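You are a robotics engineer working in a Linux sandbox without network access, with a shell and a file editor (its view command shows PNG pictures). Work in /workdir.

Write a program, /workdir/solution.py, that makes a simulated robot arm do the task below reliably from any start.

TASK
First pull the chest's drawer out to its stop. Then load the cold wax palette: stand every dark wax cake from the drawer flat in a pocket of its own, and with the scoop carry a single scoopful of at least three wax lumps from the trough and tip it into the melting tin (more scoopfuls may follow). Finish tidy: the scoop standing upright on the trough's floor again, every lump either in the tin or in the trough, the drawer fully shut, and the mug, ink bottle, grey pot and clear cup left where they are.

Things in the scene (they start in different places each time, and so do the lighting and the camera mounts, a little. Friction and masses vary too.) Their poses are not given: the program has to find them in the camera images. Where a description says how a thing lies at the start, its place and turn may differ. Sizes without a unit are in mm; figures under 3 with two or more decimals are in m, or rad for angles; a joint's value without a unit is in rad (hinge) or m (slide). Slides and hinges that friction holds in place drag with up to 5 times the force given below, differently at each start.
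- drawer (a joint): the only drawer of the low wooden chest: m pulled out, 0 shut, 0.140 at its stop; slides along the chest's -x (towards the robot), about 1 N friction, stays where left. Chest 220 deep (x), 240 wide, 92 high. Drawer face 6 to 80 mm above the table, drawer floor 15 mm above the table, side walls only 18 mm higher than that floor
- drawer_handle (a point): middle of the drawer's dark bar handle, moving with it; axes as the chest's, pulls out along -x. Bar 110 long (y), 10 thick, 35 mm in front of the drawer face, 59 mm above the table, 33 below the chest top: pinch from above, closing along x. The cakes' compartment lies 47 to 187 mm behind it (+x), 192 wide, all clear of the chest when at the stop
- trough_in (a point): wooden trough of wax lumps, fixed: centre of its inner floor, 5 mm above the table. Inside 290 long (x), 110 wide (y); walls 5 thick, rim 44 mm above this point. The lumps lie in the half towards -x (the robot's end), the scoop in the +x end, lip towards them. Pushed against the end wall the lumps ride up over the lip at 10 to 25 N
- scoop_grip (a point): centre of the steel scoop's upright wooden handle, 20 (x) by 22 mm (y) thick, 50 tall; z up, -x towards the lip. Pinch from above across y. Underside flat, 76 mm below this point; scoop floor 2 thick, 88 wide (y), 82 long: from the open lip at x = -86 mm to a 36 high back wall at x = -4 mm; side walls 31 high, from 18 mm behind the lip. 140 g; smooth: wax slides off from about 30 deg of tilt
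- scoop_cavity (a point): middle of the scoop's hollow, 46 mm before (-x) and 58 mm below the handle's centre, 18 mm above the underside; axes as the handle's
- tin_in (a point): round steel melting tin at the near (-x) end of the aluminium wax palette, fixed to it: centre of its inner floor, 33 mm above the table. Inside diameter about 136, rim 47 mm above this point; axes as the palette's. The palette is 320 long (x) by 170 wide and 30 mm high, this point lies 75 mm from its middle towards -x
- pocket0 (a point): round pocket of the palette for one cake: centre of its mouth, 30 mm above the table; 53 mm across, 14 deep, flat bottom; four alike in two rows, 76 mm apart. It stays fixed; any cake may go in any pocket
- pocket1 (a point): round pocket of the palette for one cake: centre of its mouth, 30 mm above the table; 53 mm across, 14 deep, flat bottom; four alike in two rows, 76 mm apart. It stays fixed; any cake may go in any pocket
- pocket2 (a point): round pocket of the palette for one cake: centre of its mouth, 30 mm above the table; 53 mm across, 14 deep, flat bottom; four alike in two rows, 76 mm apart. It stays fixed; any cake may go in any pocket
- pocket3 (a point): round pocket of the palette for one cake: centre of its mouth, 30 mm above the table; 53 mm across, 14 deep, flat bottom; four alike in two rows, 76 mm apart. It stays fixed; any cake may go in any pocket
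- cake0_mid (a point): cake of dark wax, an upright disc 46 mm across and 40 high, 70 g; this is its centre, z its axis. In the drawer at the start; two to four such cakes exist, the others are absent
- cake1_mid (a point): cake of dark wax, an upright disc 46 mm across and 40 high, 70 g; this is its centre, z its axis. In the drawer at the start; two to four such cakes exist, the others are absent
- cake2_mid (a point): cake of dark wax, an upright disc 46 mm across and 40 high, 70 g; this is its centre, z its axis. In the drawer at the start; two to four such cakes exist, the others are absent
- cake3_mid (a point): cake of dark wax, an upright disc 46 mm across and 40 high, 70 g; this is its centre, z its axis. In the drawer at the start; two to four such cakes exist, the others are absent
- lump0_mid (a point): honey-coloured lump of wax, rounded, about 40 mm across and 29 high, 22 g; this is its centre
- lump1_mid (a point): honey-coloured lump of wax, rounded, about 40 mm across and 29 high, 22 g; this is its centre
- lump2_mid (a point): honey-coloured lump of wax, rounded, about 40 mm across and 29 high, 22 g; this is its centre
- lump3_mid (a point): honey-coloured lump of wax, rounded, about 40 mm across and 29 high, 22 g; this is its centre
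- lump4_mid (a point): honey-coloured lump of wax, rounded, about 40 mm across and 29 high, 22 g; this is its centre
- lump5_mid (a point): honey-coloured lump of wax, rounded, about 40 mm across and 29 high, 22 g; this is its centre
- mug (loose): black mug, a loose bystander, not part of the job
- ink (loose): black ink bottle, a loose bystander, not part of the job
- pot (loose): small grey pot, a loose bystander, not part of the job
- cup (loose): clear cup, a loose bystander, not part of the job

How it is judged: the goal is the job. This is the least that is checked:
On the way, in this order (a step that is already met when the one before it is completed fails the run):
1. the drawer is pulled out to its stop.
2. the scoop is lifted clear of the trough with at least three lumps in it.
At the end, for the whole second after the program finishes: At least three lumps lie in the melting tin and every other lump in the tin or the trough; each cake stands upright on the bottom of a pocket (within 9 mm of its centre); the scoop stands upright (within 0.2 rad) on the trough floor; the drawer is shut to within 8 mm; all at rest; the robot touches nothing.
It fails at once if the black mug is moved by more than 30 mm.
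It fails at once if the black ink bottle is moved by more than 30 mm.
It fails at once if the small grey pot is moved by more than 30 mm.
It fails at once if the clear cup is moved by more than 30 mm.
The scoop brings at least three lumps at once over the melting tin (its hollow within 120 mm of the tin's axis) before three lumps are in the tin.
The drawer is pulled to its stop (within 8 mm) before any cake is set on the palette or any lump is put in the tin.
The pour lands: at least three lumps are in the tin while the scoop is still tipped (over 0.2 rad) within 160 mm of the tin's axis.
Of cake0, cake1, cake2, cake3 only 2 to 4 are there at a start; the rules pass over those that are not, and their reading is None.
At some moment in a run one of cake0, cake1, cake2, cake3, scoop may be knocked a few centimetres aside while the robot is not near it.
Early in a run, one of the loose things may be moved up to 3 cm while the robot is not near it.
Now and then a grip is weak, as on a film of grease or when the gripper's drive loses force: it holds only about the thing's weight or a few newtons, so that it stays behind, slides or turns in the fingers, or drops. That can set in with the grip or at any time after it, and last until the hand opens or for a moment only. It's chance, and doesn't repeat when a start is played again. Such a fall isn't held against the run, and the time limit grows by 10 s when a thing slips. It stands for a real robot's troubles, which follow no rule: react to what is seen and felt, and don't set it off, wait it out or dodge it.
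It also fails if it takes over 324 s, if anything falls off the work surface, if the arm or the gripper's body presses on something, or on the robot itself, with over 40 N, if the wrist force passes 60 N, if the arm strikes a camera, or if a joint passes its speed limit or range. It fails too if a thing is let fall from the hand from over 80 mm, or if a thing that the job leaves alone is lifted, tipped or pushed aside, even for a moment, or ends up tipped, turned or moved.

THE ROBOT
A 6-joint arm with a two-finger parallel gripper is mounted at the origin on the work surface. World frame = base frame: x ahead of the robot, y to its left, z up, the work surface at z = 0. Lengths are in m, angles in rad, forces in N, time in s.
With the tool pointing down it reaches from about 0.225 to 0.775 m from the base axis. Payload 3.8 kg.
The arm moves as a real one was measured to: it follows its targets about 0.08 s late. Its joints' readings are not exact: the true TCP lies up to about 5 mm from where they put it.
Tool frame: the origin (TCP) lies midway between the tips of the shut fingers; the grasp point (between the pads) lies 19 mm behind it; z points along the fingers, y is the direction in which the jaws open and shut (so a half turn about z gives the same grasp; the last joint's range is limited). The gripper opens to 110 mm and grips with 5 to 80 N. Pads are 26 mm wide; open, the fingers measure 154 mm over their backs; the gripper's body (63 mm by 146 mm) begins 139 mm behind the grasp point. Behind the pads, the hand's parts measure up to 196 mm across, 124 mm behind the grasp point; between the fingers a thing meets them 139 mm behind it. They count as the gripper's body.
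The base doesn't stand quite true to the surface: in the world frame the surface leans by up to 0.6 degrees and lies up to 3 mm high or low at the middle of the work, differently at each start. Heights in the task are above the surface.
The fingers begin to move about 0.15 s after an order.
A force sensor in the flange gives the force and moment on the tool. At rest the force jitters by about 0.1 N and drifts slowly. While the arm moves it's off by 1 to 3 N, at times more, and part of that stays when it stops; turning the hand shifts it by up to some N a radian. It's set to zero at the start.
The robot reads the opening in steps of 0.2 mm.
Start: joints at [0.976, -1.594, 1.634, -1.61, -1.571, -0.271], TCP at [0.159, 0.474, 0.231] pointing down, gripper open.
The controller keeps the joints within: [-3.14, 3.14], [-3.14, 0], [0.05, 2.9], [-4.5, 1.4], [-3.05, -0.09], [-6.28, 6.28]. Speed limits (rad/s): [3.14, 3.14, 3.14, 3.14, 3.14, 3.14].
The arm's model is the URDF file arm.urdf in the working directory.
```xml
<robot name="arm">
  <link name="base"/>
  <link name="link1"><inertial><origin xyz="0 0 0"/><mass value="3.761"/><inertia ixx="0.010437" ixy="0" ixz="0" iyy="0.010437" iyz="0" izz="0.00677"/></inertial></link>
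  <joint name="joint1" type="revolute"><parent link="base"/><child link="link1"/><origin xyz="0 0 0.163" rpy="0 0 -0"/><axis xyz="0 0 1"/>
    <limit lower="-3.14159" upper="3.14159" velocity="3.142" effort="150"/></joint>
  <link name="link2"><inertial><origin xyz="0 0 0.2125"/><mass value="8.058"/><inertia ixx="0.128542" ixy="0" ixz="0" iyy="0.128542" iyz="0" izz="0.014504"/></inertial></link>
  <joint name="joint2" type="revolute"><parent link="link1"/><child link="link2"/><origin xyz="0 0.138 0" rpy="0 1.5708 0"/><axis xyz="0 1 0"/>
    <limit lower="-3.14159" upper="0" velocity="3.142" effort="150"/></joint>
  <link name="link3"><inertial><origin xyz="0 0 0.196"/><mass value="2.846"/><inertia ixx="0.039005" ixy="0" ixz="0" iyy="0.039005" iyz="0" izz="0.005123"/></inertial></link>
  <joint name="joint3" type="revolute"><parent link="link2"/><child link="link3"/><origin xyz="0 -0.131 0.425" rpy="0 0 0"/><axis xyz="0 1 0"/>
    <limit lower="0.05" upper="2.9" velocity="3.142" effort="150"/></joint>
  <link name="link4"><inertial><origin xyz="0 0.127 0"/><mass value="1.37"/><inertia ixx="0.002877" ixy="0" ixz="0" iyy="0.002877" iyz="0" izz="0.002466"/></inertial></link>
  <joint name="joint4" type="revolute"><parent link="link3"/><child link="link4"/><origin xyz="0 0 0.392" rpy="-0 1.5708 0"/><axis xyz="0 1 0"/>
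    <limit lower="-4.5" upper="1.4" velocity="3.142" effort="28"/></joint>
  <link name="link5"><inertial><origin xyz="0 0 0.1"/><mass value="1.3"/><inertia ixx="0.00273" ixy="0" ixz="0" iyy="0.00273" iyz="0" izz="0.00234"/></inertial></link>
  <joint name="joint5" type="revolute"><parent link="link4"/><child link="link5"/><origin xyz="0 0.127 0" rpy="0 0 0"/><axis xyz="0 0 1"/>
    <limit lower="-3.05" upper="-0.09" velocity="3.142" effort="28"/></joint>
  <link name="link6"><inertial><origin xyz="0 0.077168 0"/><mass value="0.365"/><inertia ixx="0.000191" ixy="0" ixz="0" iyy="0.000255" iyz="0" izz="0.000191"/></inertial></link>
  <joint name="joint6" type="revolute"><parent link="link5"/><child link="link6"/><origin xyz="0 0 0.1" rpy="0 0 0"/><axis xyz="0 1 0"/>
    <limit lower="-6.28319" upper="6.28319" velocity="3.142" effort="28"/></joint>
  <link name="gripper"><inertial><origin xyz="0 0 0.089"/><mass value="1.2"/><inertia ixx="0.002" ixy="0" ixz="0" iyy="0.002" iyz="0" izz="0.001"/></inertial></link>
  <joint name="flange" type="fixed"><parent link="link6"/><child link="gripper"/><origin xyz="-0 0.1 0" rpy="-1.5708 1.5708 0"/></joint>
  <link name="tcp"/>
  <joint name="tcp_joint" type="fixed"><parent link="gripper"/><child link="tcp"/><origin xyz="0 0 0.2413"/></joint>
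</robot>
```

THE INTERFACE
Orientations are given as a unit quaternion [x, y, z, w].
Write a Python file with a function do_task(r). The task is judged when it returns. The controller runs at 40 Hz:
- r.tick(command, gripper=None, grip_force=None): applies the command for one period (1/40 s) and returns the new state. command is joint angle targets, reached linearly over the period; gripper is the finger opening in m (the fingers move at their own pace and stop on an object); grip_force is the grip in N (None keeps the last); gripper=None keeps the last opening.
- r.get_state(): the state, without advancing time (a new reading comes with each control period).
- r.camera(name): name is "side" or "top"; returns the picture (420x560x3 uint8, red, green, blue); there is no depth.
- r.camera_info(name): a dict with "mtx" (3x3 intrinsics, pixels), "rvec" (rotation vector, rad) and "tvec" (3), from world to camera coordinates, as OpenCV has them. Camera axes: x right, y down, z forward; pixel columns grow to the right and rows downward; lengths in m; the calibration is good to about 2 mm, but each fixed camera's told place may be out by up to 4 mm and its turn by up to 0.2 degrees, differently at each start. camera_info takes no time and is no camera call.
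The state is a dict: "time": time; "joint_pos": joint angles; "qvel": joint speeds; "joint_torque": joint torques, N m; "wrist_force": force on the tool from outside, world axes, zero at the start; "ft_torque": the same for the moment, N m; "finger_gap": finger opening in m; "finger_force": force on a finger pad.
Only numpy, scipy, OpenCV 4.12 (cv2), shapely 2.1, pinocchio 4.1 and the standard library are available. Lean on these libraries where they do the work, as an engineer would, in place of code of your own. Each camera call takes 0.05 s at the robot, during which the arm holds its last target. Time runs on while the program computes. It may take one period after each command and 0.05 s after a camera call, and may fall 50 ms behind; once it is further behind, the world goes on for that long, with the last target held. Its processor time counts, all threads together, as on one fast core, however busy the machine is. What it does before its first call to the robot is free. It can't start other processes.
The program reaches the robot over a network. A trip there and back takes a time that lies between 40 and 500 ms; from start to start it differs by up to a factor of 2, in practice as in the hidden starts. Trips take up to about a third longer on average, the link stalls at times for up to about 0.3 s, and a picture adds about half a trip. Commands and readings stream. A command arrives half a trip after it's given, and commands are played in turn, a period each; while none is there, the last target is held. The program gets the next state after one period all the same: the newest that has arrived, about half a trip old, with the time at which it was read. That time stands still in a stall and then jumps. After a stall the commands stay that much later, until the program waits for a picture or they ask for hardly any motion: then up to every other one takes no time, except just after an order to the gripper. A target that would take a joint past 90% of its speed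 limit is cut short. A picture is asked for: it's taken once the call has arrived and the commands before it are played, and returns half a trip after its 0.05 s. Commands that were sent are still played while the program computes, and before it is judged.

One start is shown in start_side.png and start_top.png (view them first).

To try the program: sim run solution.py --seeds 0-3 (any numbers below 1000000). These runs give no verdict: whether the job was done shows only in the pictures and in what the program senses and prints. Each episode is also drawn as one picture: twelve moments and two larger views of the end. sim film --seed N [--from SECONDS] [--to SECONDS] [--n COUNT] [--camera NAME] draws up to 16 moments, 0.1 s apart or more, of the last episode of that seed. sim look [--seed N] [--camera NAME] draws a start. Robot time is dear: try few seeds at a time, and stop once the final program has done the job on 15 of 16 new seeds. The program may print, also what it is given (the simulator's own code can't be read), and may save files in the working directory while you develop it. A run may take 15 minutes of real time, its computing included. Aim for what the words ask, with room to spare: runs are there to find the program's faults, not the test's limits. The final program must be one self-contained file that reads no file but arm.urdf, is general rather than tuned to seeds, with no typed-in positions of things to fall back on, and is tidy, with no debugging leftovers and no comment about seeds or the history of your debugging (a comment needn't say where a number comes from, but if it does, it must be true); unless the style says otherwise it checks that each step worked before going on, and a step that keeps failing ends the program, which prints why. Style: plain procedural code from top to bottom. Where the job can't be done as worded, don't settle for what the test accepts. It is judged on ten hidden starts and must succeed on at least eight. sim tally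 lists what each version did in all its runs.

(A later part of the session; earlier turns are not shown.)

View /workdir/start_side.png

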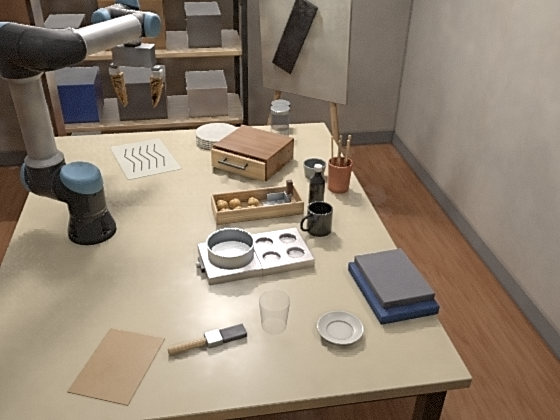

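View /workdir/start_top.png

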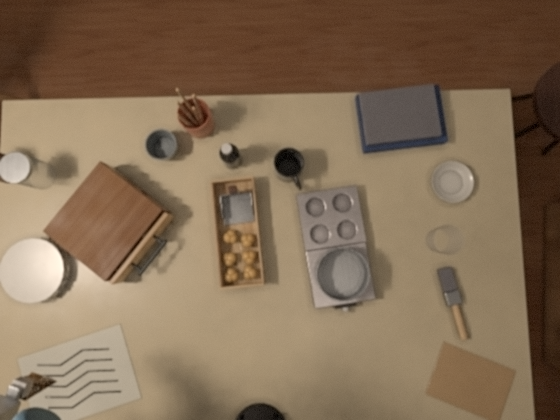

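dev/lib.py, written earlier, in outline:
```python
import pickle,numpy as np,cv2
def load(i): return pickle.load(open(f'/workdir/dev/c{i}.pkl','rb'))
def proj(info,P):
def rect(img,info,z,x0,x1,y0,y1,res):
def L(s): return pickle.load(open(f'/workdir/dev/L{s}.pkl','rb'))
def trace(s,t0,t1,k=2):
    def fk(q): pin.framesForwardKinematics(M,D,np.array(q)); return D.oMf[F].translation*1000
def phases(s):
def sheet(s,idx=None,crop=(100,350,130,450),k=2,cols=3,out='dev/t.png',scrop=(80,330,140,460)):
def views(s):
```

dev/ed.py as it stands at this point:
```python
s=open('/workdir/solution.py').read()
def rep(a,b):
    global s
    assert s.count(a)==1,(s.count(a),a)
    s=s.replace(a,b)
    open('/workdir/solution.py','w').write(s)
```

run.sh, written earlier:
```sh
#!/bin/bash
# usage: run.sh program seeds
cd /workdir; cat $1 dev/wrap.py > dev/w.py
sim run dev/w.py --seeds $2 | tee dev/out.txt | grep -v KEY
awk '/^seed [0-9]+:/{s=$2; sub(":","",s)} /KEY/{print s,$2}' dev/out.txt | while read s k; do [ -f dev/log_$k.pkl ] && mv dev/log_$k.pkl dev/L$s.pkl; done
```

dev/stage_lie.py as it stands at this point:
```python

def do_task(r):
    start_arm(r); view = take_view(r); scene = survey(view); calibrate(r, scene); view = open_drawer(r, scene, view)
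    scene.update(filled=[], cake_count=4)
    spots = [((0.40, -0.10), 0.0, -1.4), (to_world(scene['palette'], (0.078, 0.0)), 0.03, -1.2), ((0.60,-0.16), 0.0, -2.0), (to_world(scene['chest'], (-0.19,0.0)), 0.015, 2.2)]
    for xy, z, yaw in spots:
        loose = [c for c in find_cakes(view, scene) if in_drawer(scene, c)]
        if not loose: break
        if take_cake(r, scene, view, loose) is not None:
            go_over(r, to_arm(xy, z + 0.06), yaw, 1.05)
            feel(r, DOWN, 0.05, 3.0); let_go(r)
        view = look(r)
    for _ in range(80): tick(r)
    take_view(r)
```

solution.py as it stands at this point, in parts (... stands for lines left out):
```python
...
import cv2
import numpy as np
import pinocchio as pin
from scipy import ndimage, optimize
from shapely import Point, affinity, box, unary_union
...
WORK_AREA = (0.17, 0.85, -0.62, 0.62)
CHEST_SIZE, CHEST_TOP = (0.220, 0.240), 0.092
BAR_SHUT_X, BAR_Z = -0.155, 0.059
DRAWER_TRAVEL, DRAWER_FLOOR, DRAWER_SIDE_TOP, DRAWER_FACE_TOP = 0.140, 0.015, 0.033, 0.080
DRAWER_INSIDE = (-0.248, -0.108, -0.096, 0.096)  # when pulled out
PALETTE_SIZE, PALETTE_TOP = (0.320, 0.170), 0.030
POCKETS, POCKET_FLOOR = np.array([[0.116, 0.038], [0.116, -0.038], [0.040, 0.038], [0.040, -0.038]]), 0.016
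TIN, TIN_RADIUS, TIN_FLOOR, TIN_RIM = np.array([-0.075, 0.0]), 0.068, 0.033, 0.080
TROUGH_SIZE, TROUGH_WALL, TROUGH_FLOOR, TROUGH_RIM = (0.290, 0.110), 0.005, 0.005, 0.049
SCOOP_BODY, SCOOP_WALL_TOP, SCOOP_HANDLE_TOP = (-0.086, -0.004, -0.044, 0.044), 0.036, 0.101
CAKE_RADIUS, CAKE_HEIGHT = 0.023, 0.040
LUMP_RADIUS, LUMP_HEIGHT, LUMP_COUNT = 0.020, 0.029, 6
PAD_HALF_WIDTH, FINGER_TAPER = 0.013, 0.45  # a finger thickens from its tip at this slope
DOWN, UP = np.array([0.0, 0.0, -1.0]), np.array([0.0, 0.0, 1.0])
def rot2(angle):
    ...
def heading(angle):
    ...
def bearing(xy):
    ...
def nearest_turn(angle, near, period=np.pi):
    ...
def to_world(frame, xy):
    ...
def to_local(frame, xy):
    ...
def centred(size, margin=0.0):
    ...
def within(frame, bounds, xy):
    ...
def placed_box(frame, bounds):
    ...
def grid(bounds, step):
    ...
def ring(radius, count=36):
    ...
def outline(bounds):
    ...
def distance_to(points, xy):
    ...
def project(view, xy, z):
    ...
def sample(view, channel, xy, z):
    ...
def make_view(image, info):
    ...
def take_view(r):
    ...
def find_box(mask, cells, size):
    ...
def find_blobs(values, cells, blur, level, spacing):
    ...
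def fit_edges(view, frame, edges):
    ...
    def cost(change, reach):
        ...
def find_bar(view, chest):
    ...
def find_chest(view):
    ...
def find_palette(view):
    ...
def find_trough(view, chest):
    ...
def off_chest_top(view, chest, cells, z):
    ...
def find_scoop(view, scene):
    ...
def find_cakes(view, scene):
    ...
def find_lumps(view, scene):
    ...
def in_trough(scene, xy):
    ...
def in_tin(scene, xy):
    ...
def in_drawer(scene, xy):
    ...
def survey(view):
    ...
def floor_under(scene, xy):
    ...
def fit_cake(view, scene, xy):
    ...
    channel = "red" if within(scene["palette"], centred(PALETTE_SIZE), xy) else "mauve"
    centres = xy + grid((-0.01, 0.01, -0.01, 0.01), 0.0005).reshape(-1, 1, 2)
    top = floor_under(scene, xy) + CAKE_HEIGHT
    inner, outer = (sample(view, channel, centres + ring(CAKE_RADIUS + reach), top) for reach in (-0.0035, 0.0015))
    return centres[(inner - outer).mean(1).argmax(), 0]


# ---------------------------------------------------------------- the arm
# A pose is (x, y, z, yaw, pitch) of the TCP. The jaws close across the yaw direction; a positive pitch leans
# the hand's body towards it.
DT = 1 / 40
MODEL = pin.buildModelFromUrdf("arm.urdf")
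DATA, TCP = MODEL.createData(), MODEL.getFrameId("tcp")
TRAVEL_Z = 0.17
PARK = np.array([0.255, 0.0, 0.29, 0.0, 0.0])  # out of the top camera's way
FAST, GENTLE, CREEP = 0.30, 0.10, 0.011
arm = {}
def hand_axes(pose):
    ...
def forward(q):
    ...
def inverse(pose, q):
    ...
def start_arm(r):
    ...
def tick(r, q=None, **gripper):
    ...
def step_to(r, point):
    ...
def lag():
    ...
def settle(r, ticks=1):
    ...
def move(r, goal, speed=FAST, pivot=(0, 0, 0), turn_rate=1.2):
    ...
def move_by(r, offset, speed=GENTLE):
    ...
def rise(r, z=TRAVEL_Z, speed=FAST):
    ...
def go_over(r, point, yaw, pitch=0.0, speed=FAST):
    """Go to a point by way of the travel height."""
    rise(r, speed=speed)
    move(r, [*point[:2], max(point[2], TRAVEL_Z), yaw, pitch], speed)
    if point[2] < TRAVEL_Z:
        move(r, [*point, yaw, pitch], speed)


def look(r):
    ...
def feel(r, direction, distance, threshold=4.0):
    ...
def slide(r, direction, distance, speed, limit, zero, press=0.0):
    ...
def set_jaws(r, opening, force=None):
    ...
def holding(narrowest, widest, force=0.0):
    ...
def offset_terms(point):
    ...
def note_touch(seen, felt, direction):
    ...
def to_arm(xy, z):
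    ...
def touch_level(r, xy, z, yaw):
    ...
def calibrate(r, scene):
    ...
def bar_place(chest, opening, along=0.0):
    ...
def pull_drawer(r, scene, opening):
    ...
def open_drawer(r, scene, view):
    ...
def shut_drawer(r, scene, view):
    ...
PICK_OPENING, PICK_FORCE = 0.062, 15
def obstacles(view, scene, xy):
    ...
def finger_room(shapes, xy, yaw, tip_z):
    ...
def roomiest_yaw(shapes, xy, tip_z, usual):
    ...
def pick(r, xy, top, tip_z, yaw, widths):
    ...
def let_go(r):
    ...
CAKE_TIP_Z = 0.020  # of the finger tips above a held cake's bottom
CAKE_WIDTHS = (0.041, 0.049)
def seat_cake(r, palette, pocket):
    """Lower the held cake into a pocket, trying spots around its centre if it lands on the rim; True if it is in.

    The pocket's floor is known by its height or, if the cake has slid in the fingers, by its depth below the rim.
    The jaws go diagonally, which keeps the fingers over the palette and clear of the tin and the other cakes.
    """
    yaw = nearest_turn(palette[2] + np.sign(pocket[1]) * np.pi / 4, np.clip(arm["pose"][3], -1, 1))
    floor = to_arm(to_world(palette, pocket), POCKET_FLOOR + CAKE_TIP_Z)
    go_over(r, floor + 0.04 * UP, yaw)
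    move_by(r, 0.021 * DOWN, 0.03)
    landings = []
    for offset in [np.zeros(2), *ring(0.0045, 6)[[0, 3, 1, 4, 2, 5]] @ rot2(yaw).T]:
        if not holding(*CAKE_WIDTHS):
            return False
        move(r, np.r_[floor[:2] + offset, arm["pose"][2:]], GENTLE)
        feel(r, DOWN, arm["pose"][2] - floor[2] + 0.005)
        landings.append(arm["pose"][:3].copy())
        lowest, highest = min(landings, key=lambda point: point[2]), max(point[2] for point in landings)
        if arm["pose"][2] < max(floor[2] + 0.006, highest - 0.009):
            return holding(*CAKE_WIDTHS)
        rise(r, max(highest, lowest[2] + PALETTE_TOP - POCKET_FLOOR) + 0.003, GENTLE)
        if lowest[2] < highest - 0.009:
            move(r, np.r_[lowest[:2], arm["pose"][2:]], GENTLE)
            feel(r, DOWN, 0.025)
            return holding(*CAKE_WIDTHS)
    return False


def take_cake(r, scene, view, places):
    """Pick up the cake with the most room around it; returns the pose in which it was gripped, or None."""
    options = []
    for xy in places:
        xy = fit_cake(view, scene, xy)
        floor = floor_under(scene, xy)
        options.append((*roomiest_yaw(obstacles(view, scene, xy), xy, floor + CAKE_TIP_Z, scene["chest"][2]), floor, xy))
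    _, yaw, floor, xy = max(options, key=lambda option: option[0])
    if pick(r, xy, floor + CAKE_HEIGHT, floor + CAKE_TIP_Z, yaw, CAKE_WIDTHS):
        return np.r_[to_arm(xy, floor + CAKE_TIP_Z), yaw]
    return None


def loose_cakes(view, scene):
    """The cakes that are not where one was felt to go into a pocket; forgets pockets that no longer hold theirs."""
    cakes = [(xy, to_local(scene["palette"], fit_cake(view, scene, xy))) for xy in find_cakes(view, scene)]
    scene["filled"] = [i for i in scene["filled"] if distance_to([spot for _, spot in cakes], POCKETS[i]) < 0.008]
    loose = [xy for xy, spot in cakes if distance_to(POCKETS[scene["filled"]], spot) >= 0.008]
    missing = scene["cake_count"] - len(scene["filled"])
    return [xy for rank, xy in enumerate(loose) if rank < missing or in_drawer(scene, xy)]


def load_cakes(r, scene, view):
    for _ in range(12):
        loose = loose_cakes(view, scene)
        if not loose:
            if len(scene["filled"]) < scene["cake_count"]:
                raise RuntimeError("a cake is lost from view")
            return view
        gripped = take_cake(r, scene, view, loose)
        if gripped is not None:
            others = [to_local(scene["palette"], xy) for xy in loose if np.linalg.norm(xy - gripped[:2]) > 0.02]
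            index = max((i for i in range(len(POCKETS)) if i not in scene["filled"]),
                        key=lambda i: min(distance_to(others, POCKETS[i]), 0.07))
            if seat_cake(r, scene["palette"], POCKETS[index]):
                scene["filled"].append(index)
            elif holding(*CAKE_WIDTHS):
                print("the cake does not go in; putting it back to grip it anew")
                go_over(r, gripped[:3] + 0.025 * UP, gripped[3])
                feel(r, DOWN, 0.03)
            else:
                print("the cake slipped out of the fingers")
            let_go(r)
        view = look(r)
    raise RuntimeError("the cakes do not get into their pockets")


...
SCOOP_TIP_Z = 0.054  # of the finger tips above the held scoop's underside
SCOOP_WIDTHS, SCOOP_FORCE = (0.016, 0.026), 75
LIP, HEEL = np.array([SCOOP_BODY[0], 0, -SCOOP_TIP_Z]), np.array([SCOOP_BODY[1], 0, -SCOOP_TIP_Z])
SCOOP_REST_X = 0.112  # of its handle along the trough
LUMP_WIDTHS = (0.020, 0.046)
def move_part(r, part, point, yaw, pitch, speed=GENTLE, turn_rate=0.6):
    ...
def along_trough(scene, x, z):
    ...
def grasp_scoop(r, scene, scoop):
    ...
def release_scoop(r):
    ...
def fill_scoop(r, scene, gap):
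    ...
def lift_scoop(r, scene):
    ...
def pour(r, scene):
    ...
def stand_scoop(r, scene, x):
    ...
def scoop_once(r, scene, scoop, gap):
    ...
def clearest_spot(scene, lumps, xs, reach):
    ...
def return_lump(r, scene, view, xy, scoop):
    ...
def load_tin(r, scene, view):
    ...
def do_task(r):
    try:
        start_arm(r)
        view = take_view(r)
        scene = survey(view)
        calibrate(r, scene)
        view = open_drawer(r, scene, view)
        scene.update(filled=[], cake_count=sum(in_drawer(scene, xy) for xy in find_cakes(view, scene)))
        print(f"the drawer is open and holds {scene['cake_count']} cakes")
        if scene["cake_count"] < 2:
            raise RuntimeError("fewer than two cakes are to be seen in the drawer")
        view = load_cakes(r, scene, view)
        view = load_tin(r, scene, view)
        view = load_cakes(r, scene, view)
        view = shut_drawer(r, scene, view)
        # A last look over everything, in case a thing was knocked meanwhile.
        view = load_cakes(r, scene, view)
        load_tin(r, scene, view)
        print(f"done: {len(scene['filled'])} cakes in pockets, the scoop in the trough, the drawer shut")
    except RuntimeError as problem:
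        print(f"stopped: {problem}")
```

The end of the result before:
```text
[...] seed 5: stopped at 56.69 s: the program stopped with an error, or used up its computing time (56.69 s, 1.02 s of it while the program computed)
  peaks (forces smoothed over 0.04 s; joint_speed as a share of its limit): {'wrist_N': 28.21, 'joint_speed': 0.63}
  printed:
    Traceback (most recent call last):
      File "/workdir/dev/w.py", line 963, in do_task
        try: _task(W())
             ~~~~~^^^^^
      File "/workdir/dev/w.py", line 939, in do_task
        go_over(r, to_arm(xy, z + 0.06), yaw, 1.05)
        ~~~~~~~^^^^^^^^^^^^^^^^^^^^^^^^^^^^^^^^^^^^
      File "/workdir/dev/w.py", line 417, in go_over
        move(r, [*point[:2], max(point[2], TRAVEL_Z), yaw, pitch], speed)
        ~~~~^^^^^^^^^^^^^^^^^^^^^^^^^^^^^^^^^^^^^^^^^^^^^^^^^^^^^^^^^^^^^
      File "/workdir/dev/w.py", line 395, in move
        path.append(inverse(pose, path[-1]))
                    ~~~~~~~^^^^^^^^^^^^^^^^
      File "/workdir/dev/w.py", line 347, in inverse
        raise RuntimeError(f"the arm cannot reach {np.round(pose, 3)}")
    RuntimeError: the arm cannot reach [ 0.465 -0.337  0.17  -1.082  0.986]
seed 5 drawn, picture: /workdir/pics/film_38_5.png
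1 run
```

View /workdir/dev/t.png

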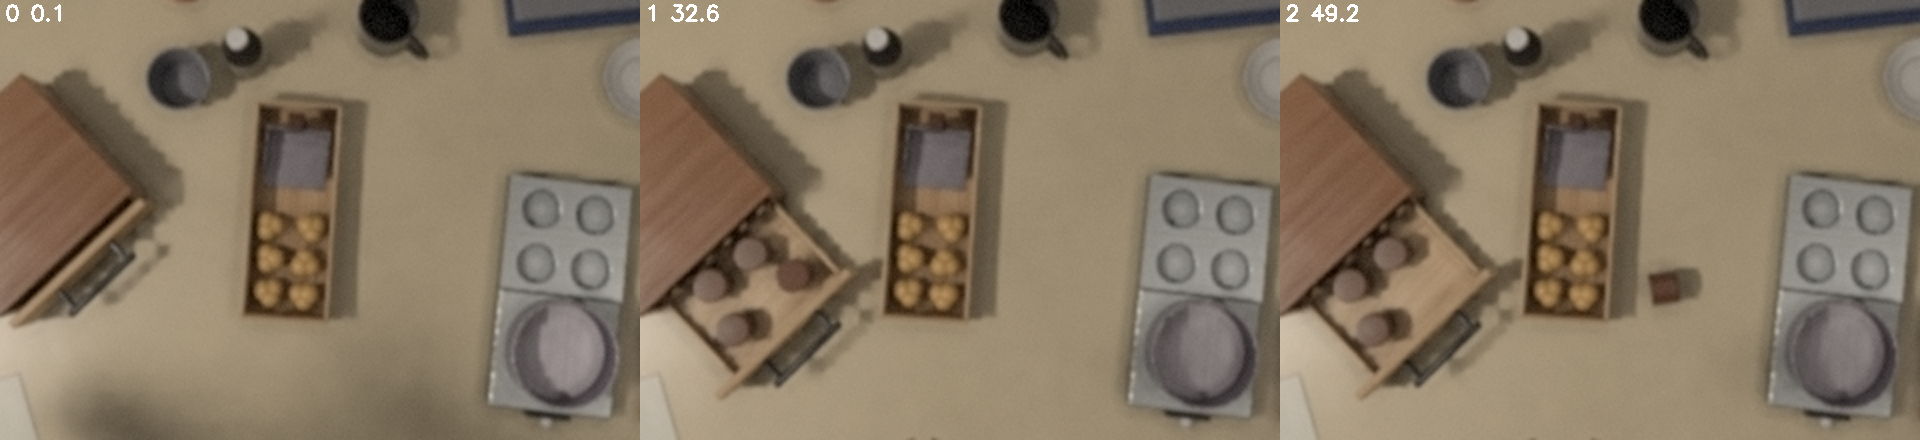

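```bash
cd /workdir; cp dev/L5.pkl dev/L905.pkl; sed -i 's/0.03, -1.2)/0.03, 1.0)/; s/0.015, 2.2/0.015, 2.3/; s/((0.40, -0.10), 0.0, -1.4)/((0.33, -0.14), 0.0, -0.7)/' dev/stage_lie.py; cat solution.py dev/stage_lie.py > dev/a.py; dev/run.sh dev/a.py 5; cat > dev/t10.py <<'E'
import sys,time;sys.path.insert(0,'dev');sys.path.insert(0,'.')
from lib import *
from solution import *
np.set_printoptions(precision=3,suppress=True,linewidth=200)
o=[]
for s,j in ((905,-1),(5,-1),(4,1),(4,-1),(0,1),(20,1),(20,-1),(6,1)):
    V=[v for v in views(s) if v['park']]; sc=survey(V[0]); v=V[j]
    for c in find_cakes(v,sc):
        z=floor_under(sc,c)+.03; f=np.r_[c,0]; b=(-.04,.04,-.04,.04); ch='red' if within(sc['palette'],centred(PALETTE_SIZE),c) else 'mauve'
        o.append(np.vstack([crop(v,f,b,z,.0005),crop(v,f,b,z,.0005,ch,255/.15),crop(v,f,b,z,.0005,'cake',255/.2),crop(v,f,b,z,.0005,'wood',255/.3)]))
while len(o)%12: o.append(o[0]*0)
cv2.imwrite('dev/t.png',np.vstack([np.hstack(o[i:i+12]) for i in range(0,len(o),12)])[...,::-1])
E
python3 dev/t10.py
```

View /workdir/dev/t.png

```text
seed 5: ran (103.72 s, 1.4 s of it while the program computed)
  peaks (forces smoothed over 0.04 s; joint_speed as a share of its limit): {'wrist_N': 30.57, 'joint_speed': 0.71}
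  printed:
seed 5 drawn, picture: /workdir/pics/film_39_5.png
1 run
```

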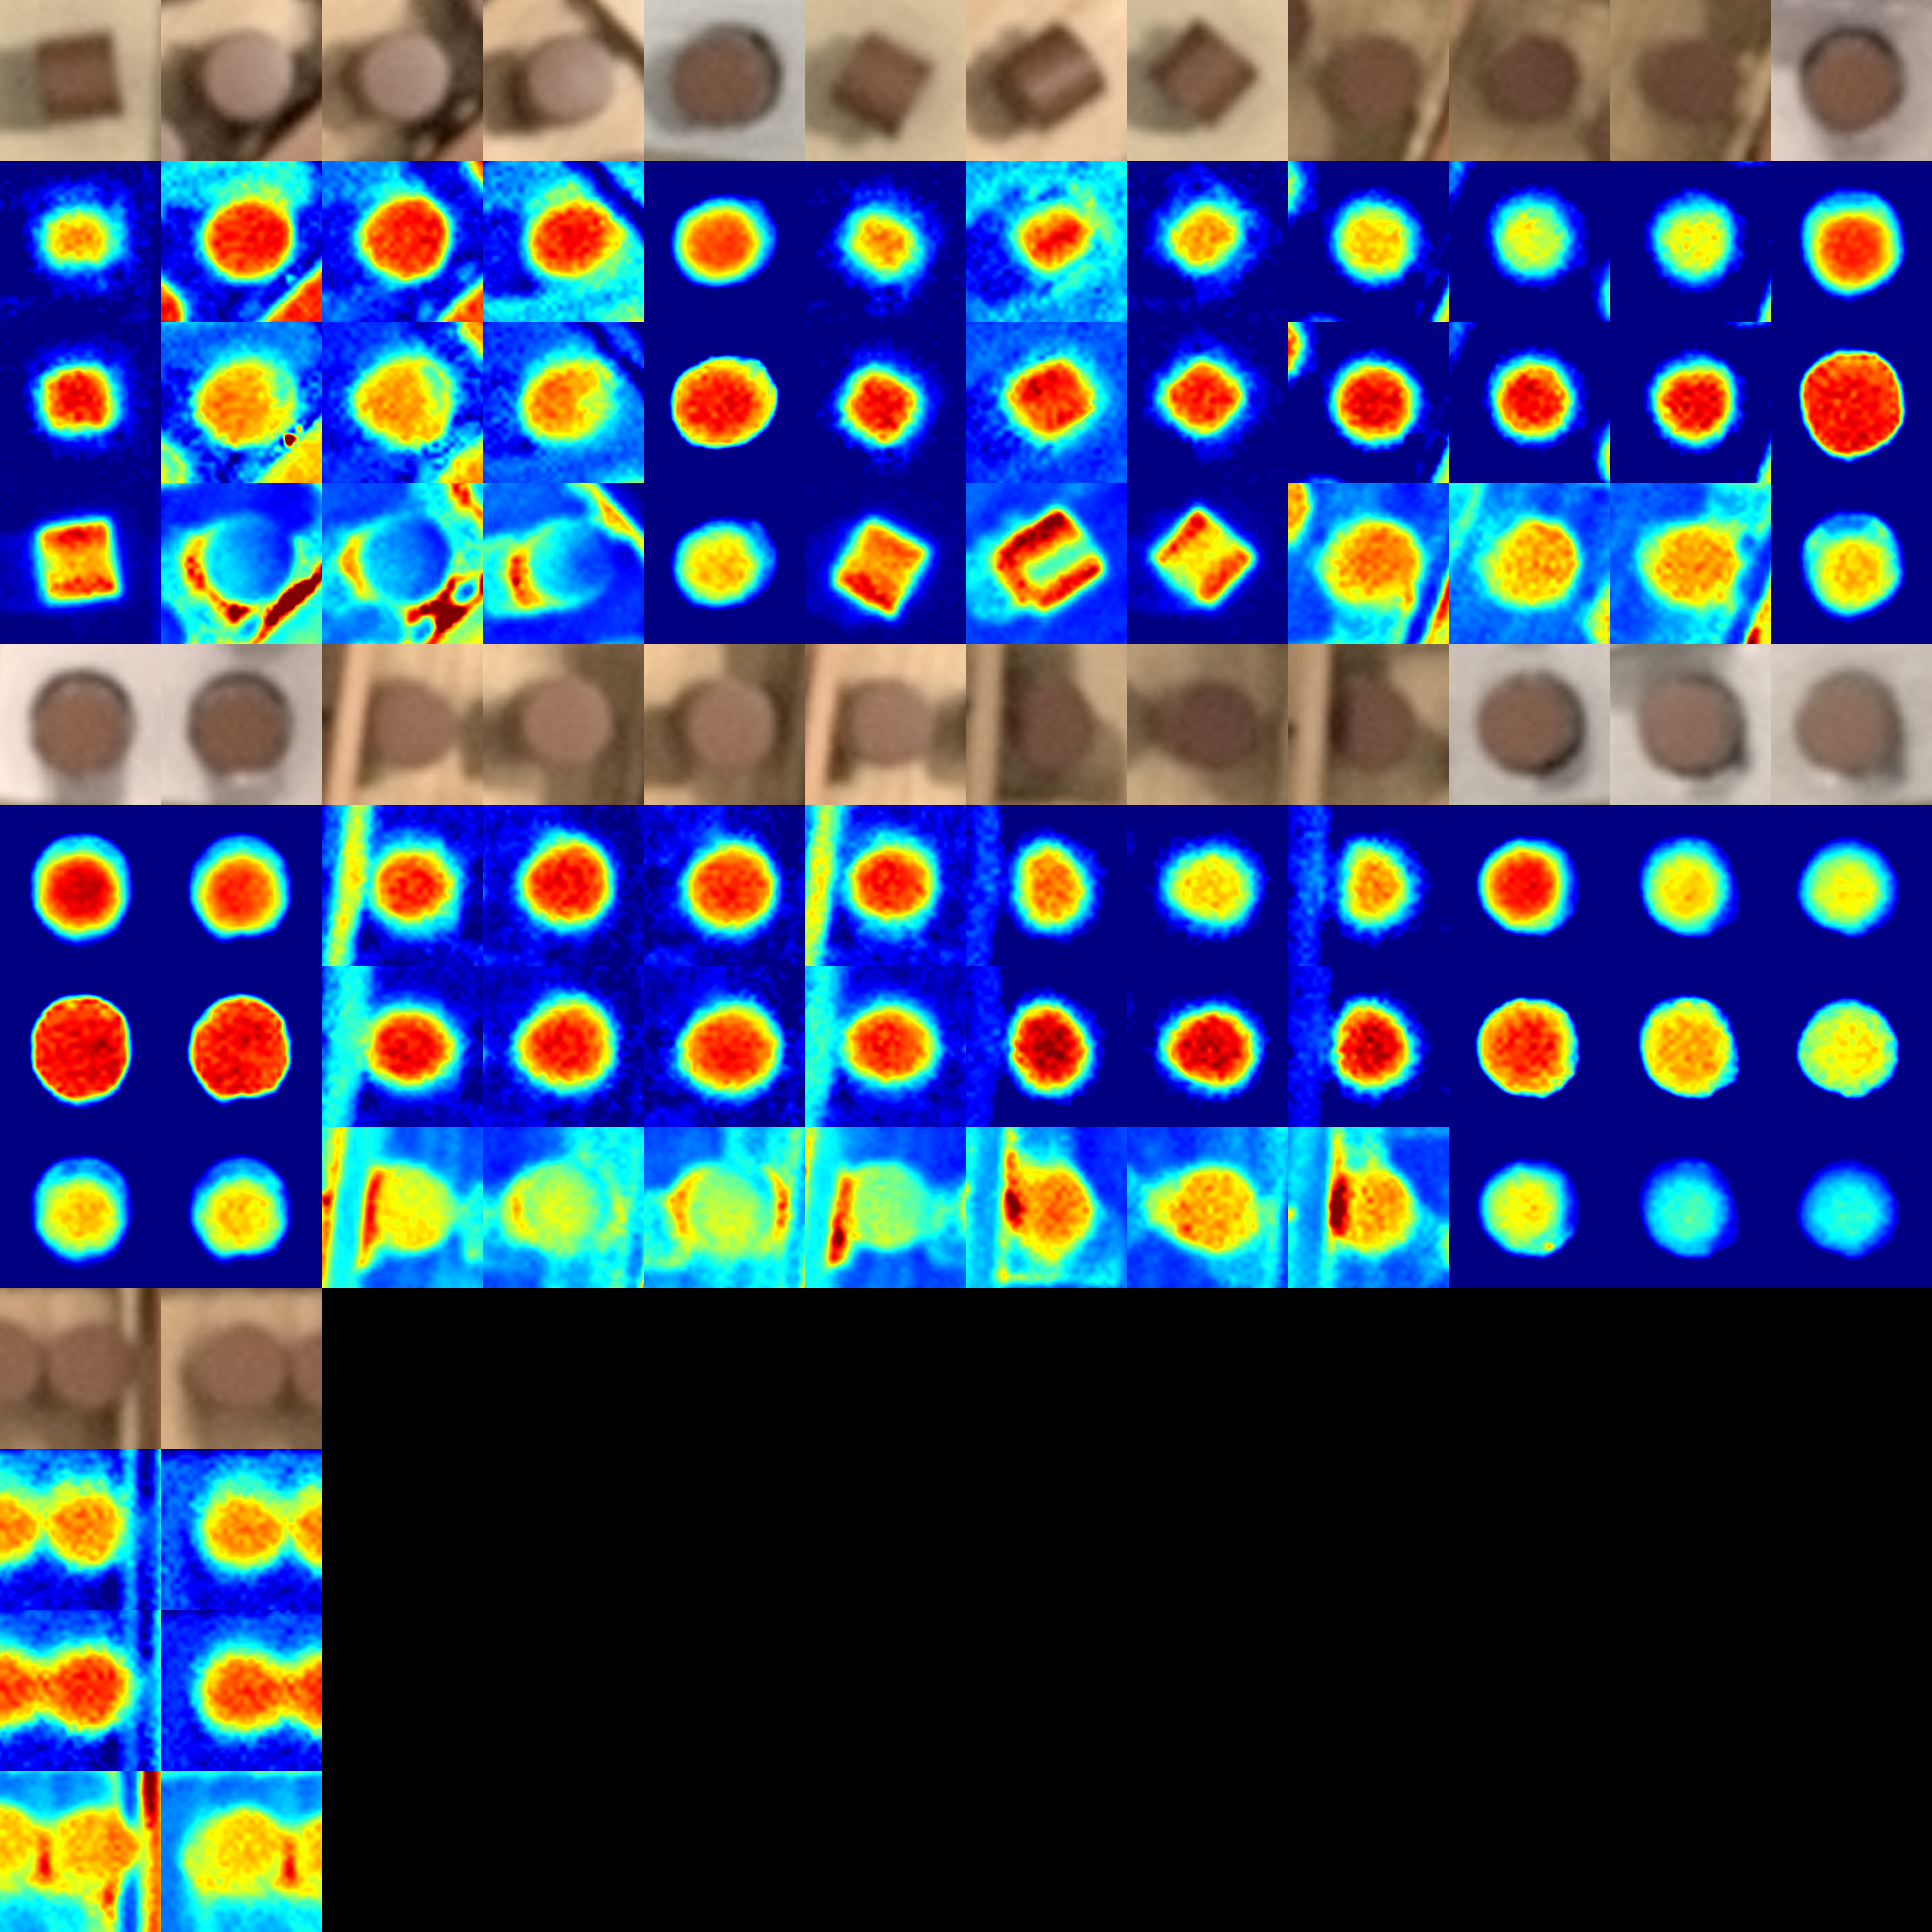

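```bash
cd /workdir; cat > dev/t10.py <<'E'
import sys,time;sys.path.insert(0,'dev');sys.path.insert(0,'.')
from lib import *
from solution import *
np.set_printoptions(precision=3,suppress=True,linewidth=200)
for s,j in ((905,-1),(5,-1),(4,1),(4,-1),(0,1),(20,1),(20,-1),(6,1)):
    V=[v for v in views(s) if v['park']]; sc=survey(V[0]); v=V[j]
    for c in find_cakes(v,sc):
        xy=fit_cake(v,sc,c); z=floor_under(sc,c)+.04; out=[]
        for rad in (.010,.013,.016):
            l=np.log(sample(v,'light',xy+ring(rad),z)); h=np.fft.rfft(l)[2]/18; out+= [abs(h),-np.angle(h)/2]
        best=[]
        for yaw in np.arange(0,np.pi,np.pi/24):
            f=fit_edges(v,np.r_[xy,yaw],[('wood',*outline((-.02,.02,-.023,.023)),z-.01,1)]) if abs(nearest_turn(yaw-out[3],0))<np.pi/48 else None
            if f is not None: best=np.r_[1000*(f[:2]-xy),f[2]]
        print(s,j,xy,np.array(out),best)
E
python3 dev/t10.py
```

```text
905 -1 [ 0.402 -0.117] [ 0.03  -1.42   0.04  -1.243  0.056 -1.25 ] [ 8.402 -4.449  1.715]
905 -1 [0.42  0.305] [ 0.008  1.335  0.015 -1.339  0.038 -1.253] [ 11.55  -18.649   2.062]
905 -1 [0.461 0.252] [ 0.005  1.531  0.003 -1.541  0.015 -0.965] [-0.666 -9.752  1.563]
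905 -1 [0.355 0.273] [0.013 0.722 0.014 1.245 0.008 1.489] [ 4.025 -7.193  1.609]
5 -1 [ 0.515 -0.342] [ 0.011 -0.495  0.005 -0.157  0.015 -1.405] [-0.671  2.456  3.329]
5 -1 [ 0.584 -0.172] [0.045 1.081 0.081 1.045 0.116 1.062] [-0.075 -3.44   1.057]
5 -1 [0.385 0.259] [ 0.01   1.307  0.019 -0.572  0.093 -0.341] [8.343 1.829 2.207]
5 -1 [ 0.345 -0.153] [ 0.069 -0.973  0.083 -0.93   0.081 -0.709] [ 4.026 -0.327  2.399]
4 1 [0.429 0.188] [0.01  0.197 0.009 0.788 0.016 0.235] [-0.375 -0.048  0.84 ]
4 1 [0.397 0.134] [0.018 0.797 0.02  0.815 0.052 0.19 ] [ 4.128 -0.693  0.796]
4 1 [0.487 0.16 ] [ 0.007  1.155  0.008 -0.15   0.033  0.25 ] [3.601 0.035 3.155]
4 -1 [ 0.555 -0.045] [0.006 0.888 0.004 0.69  0.015 0.873] [-2.87   0.398  0.306]
4 -1 [ 0.622 -0.129] [0.005 0.644 0.011 0.247 0.024 0.112] [ 0.082  1.269 -0.055]
4 -1 [ 0.628 -0.055] [ 0.007 -1.052  0.006  1.2    0.033  0.239] [-4.359  3.977  1.509]
0 1 [0.588 0.144] [ 0.005 -0.708  0.002 -1.47   0.054  0.42 ] [-2.237 -5.072  1.504]
0 1 [0.501 0.224] [ 0.005  1.503  0.012 -1.425  0.011 -1.398] [ 2.553 -6.017  1.724]
0 1 [0.581 0.215] [ 0.004 -0.708  0.004  1.438  0.017 -0.985] [ 1.919 -7.224  1.579]
0 1 [0.5   0.158] [ 0.011  1.076  0.015 -0.943  0.05  -0.611] [ 3.13  -1.313  2.247]
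20 1 [0.624 0.164] [ 0.009  0.698  0.022  0.048  0.046 -0.16 ] [ 0.484 -2.657 -0.106]
20 1 [0.542 0.231] [ 0.006 -0.402  0.02   1.189  0.006  0.267] [-1.682  1.987  0.516]
20 1 [0.517 0.168] [ 0.008  0.335  0.025  0.075  0.086 -0.337] [ 3.619 -1.728 -0.012]
20 -1 [ 0.579 -0.245] [ 0.003 -0.331  0.005  0.566  0.011  1.431] [1.917 2.819 0.023]
20 -1 [ 0.506 -0.254] [ 0.01  -1.557  0.01   0.754  0.019  1.339] [-3.943  0.381  1.215]
20 -1 [ 0.589 -0.317] [ 0.002  0.403  0.002 -1.123  0.002  0.524] [0.804 2.061 2.551]
6 1 [0.443 0.256] [0.006 0.224 0.008 0.509 0.042 0.173] [2.237 0.714 0.316]
6 1 [0.443 0.211] [0.002 1.152 0.008 0.932 0.009 0.93 ] [ 0.879 -3.24   0.865]
```

```bash
cd /workdir; cat > dev/t10.py <<'E'
import sys,time;sys.path.insert(0,'dev');sys.path.insert(0,'.')
from lib import *
from solution import *
np.set_printoptions(precision=3,suppress=True,linewidth=200)
for s,j in ((905,-1),(5,-1),(4,1),(4,-1),(0,1),(20,1),(20,-1),(6,1)):
    V=[v for v in views(s) if v['park']]; sc=survey(V[0]); v=V[j]
    for c in find_cakes(v,sc):
        z=floor_under(sc,c)+.03; t=time.time()
        cen=c+grid((-.008,.008,-.008,.008),.001).reshape(-1,1,2)
        def edge(p,n):
            e=(sample(v,'wood',cen+p-.003*n,z)-sample(v,'wood',cen+p+.003*n,z)); e=np.sqrt(np.maximum(e,0)).mean(1); return e.max(),cen[e.argmax(),0]
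        circ=edge(ring(.023),ring(1))[0]
        p,n=outline((-.021,.021,-.022,.022))
        sc_,xy,yaw=max(((*edge(p@rot2(a).T,n@rot2(a).T),a) for a in np.arange(0,np.pi/2,np.pi/36)),key=lambda o:o[0])
        rid=[]
        for a in (yaw,yaw+np.pi/2):
            g=to_world(np.r_[xy,a],grid((-.012,.012,-.016,.016),.004)); l=np.log(sample(v,'light',g,z+.01)).mean(0); rid.append(l[2:-2].max()-max(l[0],l[-1]))
        print(s,j,xy,np.array([circ,sc_,sc_/circ]),round(yaw,2),np.array(rid),round(time.time()-t,2))
E
python3 dev/t10.py
```

```text
905 -1 [ 0.407 -0.122] [0.327 0.322 0.986] 0.17 [-0.001  0.16 ] 0.02
905 -1 [0.42  0.297] [0.17  0.172 1.011] 0.96 [-0.042  0.033] 0.02
905 -1 [0.46  0.244] [0.158 0.148 0.936] 0.17 [-0.06   0.071] 0.02
905 -1 [0.36  0.266] [0.191 0.2   1.05 ] 0.17 [-0.046  0.092] 0.02
5 -1 [ 0.513 -0.339] [0.318 0.305 0.96 ] 0.26 [-0.066 -0.028] 0.02
5 -1 [ 0.585 -0.176] [0.319 0.315 0.988] 1.05 [ 0.077 -0.062] 0.02
5 -1 [0.393 0.259] [0.322 0.343 1.066] 0.61 [0.014 0.424] 0.02
5 -1 [ 0.35  -0.153] [0.328 0.324 0.988] 0.79 [0.004 0.244] 0.02
4 1 [0.429 0.189] [0.25  0.254 1.018] 1.48 [0.008 0.029] 0.02
4 1 [0.4   0.133] [0.273 0.246 0.903] 0.0 [ 0.008 -0.028] 0.02
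4 1 [0.49  0.161] [0.249 0.242 0.971] 0.0 [ 0.019 -0.021] 0.02
4 -1 [ 0.55  -0.045] [0.3   0.301 1.003] 0.35 [ 0.01  -0.017] 0.02
4 -1 [ 0.617 -0.128] [0.298 0.296 0.994] 1.48 [-0.08   0.049] 0.02
4 -1 [ 0.624 -0.053] [0.302 0.292 0.966] 1.48 [-0.076 -0.03 ] 0.02
0 1 [0.584 0.14 ] [0.257 0.261 1.018] 1.48 [-0.019 -0.024] 0.02
0 1 [0.503 0.217] [0.208 0.194 0.934] 1.22 [-0.009 -0.012] 0.02
0 1 [0.583 0.208] [0.201 0.18  0.895] 0.17 [-0.005  0.051] 0.02
0 1 [0.504 0.151] [0.217 0.239 1.1  ] 0.0 [-0.011  0.02 ] 0.02
20 1 [0.624 0.16 ] [0.262 0.252 0.96 ] 1.48 [0.003 0.002] 0.02
20 1 [0.54  0.234] [0.254 0.231 0.912] 0.87 [0.023 0.026] 0.02
20 1 [0.52  0.165] [0.29  0.271 0.935] 1.48 [-0.    -0.002] 0.02
20 -1 [ 0.579 -0.243] [0.32  0.303 0.945] 1.48 [-0.02  -0.018] 0.02
20 -1 [ 0.502 -0.254] [0.256 0.247 0.965] 1.22 [-0.014 -0.027] 0.02
20 -1 [ 0.588 -0.316] [0.261 0.252 0.965] 0.96 [ 0.002 -0.027] 0.02
6 1 [0.448 0.258] [0.198 0.22  1.111] 1.13 [ 0.058 -0.006] 0.02
6 1 [0.444 0.205] [0.194 0.188 0.97 ] 1.48 [-0.046  0.014] 0.02
```

```bash
cd /workdir; python3 - <<'E'
import sys; sys.path.insert(0,'dev')
import ed
from ed import rep
rep('''# ---------------------------------------------------------------- the arm
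''','''def fit_lying_cake(view, scene, xy):
    """The frame of a cake taken to lie on its side: a rectangle, brightest along its axis."""
    z, fits = floor_under(scene, xy) + 0.03, []
    centres = xy + grid((-0.008, 0.008, -0.008, 0.008), 0.001).reshape(-1, 1, 2)
    points, normals = outline((-0.021, 0.021, -0.022, 0.022))
    for yaw in np.arange(0, np.pi / 2, np.pi / 36):
        inner, outer = (sample(view, "wood", centres + (points + reach * normals) @ rot2(yaw).T, z)
                        for reach in (-0.003, 0.003))
        score = np.sqrt(np.maximum(inner - outer, 0)).mean(1)
        fits.append((score.max(), np.r_[centres[score.argmax(), 0], yaw]))
    frame = max(fits, key=lambda fit: fit[0])[1]

    def ridge(candidate):
        across = sample(view, "light", to_world(candidate, grid((-0.012, 0.012, -0.016, 0.016), 0.004)), z + 0.01).mean(0)
        return across[2:-2].max() - max(across[0], across[-1])

    return max((frame, frame + [0, 0, np.pi / 2]), key=ridge)


# ---------------------------------------------------------------- the arm
''')
s=ed.s
a=s.index("def take_cake"); b=s.index("def loose_cakes")
rep(s[a:b],'''def set_down(r, point, yaw, pitch=0.0):
    go_over(r, point + 0.022 * UP, yaw, pitch)
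    feel(r, DOWN, 0.035, 3.0)
    let_go(r)


def take_lying_cake(r, scene, shapes, frame, top):
    """Stand a lying cake up on the chest, where the hand has room to lean, and grip it anew; True if it is held."""
    spot = to_world(scene["chest"], [-0.04, 0])
    lean, past_axis = bearing(spot) + 1.9, 0.008
    tip_z = top - CAKE_RADIUS - past_axis
    yaw = max((frame[2], frame[2] + np.pi / 2), key=lambda yaw: finger_room(shapes, frame[:2], yaw, tip_z) > 0)
    if not pick(r, frame[:2], top, tip_z, nearest_turn(yaw, 0.5), (CAKE_HEIGHT - 0.005, CAKE_WIDTHS[1])):
        return False
    if not holding(*CAKE_WIDTHS):  # held by its flat faces, it cannot be tipped upright
        tip_z = CHEST_TOP + CAKE_RADIUS - past_axis
        set_down(r, to_arm(spot, tip_z), lean - np.pi / 2)
        if not any(pick(r, spot, CHEST_TOP + 2 * CAKE_RADIUS, tip_z, lean, CAKE_WIDTHS) for _ in range(2)):
            return False
    set_down(r, to_arm(spot, CHEST_TOP + 0.025), lean, 1.0)  # tipped this far, it drops onto its flat face
    spot = spot + 0.021 * heading(lean)[:2]
    return any(pick(r, spot, CHEST_TOP + CAKE_HEIGHT, CHEST_TOP + CAKE_TIP_Z, lean - np.pi / 2, CAKE_WIDTHS)
               for _ in range(3))


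def take_cake(r, scene, view, places):
    """Pick up the cake with the most room around it; returns the point and yaw to put it back at, or None.

    A cake that has moved since the drawer was opened may have toppled, which a touch on its top tells.
    """
    options = []
    for rough in places:
        xy = fit_cake(view, scene, rough)
        floor, shapes = floor_under(scene, xy), obstacles(view, scene, xy)
        options.append((*roomiest_yaw(shapes, xy, floor + CAKE_TIP_Z, scene["chest"][2]), floor, xy, rough, shapes))
    _, yaw, floor, xy, rough, shapes = max(options, key=lambda option: option[0])
    height = CAKE_HEIGHT
    if distance_to(scene["cakes"], rough) > 0.01:
        frame = fit_lying_cake(view, scene, rough)
        tick(r, gripper=0.0)
        go_over(r, to_arm(frame[:2], floor + 0.075), nearest_turn(frame[2] + np.pi / 2, 0.5))
        feel(r, DOWN, 0.04, 2.5)
        height = arm["pose"][2] - to_arm(xy, floor)[2]
        move_by(r, 0.02 * UP)
    if height > CAKE_HEIGHT + 0.003:
        print("a cake has toppled; standing it up")
        held = take_lying_cake(r, scene, shapes, frame, floor + height)
    else:
        held = pick(r, xy, floor + CAKE_HEIGHT, floor + CAKE_TIP_Z, yaw, CAKE_WIDTHS)
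    return np.r_[to_arm(xy, floor + CAKE_TIP_Z), yaw] if held else None


''')
rep('''                scene["filled"].append(index)
            elif holding(*CAKE_WIDTHS):
                print("the cake does not go in; putting it back to grip it anew")
                go_over(r, gripped[:3] + 0.025 * UP, gripped[3])
                feel(r, DOWN, 0.03)
            else:
                print("the cake slipped out of the fingers")
            let_go(r)
''','''                scene["filled"].append(index)
                let_go(r)
            elif holding(*CAKE_WIDTHS):
                print("the cake does not go in; putting it back to grip it anew")
                set_down(r, gripped[:3], gripped[3])
            else:
                print("the cake slipped out of the fingers")
''')
rep('''    go_over(r, floor + 0.04 * UP, yaw)
    move_by(r, 0.021 * DOWN, 0.03)
''','''    go_over(r, np.r_[floor[:2], TRAVEL_Z], yaw)
    for height, speed in ((0.04, FAST), (0.019, 0.03)):
        if not holding(*CAKE_WIDTHS):
            return False
        move(r, [*floor + height * UP, yaw, 0], speed)
''')
rep('''    missing = scene["cake_count"] - len(scene["filled"])''','''    missing = len(scene["cakes"]) - len(scene["filled"])''')
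rep('''            if len(scene["filled"]) < scene["cake_count"]:''','''            if len(scene["filled"]) < len(scene["cakes"]):''')
rep('''        scene.update(filled=[], cake_count=sum(in_drawer(scene, xy) for xy in find_cakes(view, scene)))
        print(f"the drawer is open and holds {scene['cake_count']} cakes")
        if scene["cake_count"] < 2:''','''        scene.update(filled=[], cakes=[xy for xy in find_cakes(view, scene) if in_drawer(scene, xy)])
        print(f"the drawer is open and holds {len(scene['cakes'])} cakes")
        if len(scene["cakes"]) < 2:''')
rep('''    """Go to a point by way of the travel height."""
    rise(r, speed=speed)
''','''    """Go to a point by way of the travel height."""
    rise(r, speed=speed)
''')
E
cat > dev/inj_cake.py <<'E'

_tick0 = tick
_inj = dict(n=0, count=0, cur=None)
def tick(r, q=None, **g):
    import sys
    f = sys._getframe(1); names = []
    while f: names.append(f.f_code.co_name); f = f.f_back
    if names[:3] == ['move', 'go_over', 'seat_cake']:
        _inj['count'] += 1
        plan = {0: 28, 2: 40, 4: 18}
        if plan.get(_inj['n']) == _inj['count']:
            print('INJECT drop', arm['state']['time']); g = dict(gripper=0.07); _inj['cur'] = 8
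    elif _inj['count']:
        _inj['n'] += 1; _inj['count'] = 0
    if _inj['cur'] is not None:
        _inj['cur'] -= 1
        if _inj['cur'] == 0: g = dict(gripper=0.029); _inj['cur'] = None
    return _tick0(r, q, **g)
def load_tin(r, scene, view): raise RuntimeError('dev: cakes finished %s' % scene['filled'])
E
cat solution.py dev/inj_cake.py > dev/a.py; dev/run.sh dev/a.py 6,7
```

```text
seed 6: ran (91.06 s, 0.97 s of it while the program computed)
  peaks (forces smoothed over 0.04 s; joint_speed as a share of its limit): {'wrist_N': 19.07, 'joint_speed': 0.7}
  printed:
    the drawer is open and holds 2 cakes
    INJECT drop 37.7917
    the cake slipped out of the fingers
    a cake has toppled; standing it up
    no firm grip
    no firm grip
    stopped: a cake is lost from view
seed 7: ran (167.98 s, 1.82 s of it while the program computed)
  peaks (forces smoothed over 0.04 s; joint_speed as a share of its limit): {'wrist_N': 25.56, 'joint_speed': 0.7}
  printed:
    the drawer is open and holds 3 cakes
    INJECT drop 38.025
    the cake slipped out of the fingers
    the cake does not go in; putting it back to grip it anew
    INJECT drop 130.0833
    the cake slipped out of the fingers
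    a cake has toppled; standing it up
    no firm grip
    no firm grip
    no firm grip
    stopped: a cake is lost from view
seed 6 drawn, picture: /workdir/pics/film_41_6.png
seed 7 drawn, picture: /workdir/pics/film_41_7.png
2 run
```

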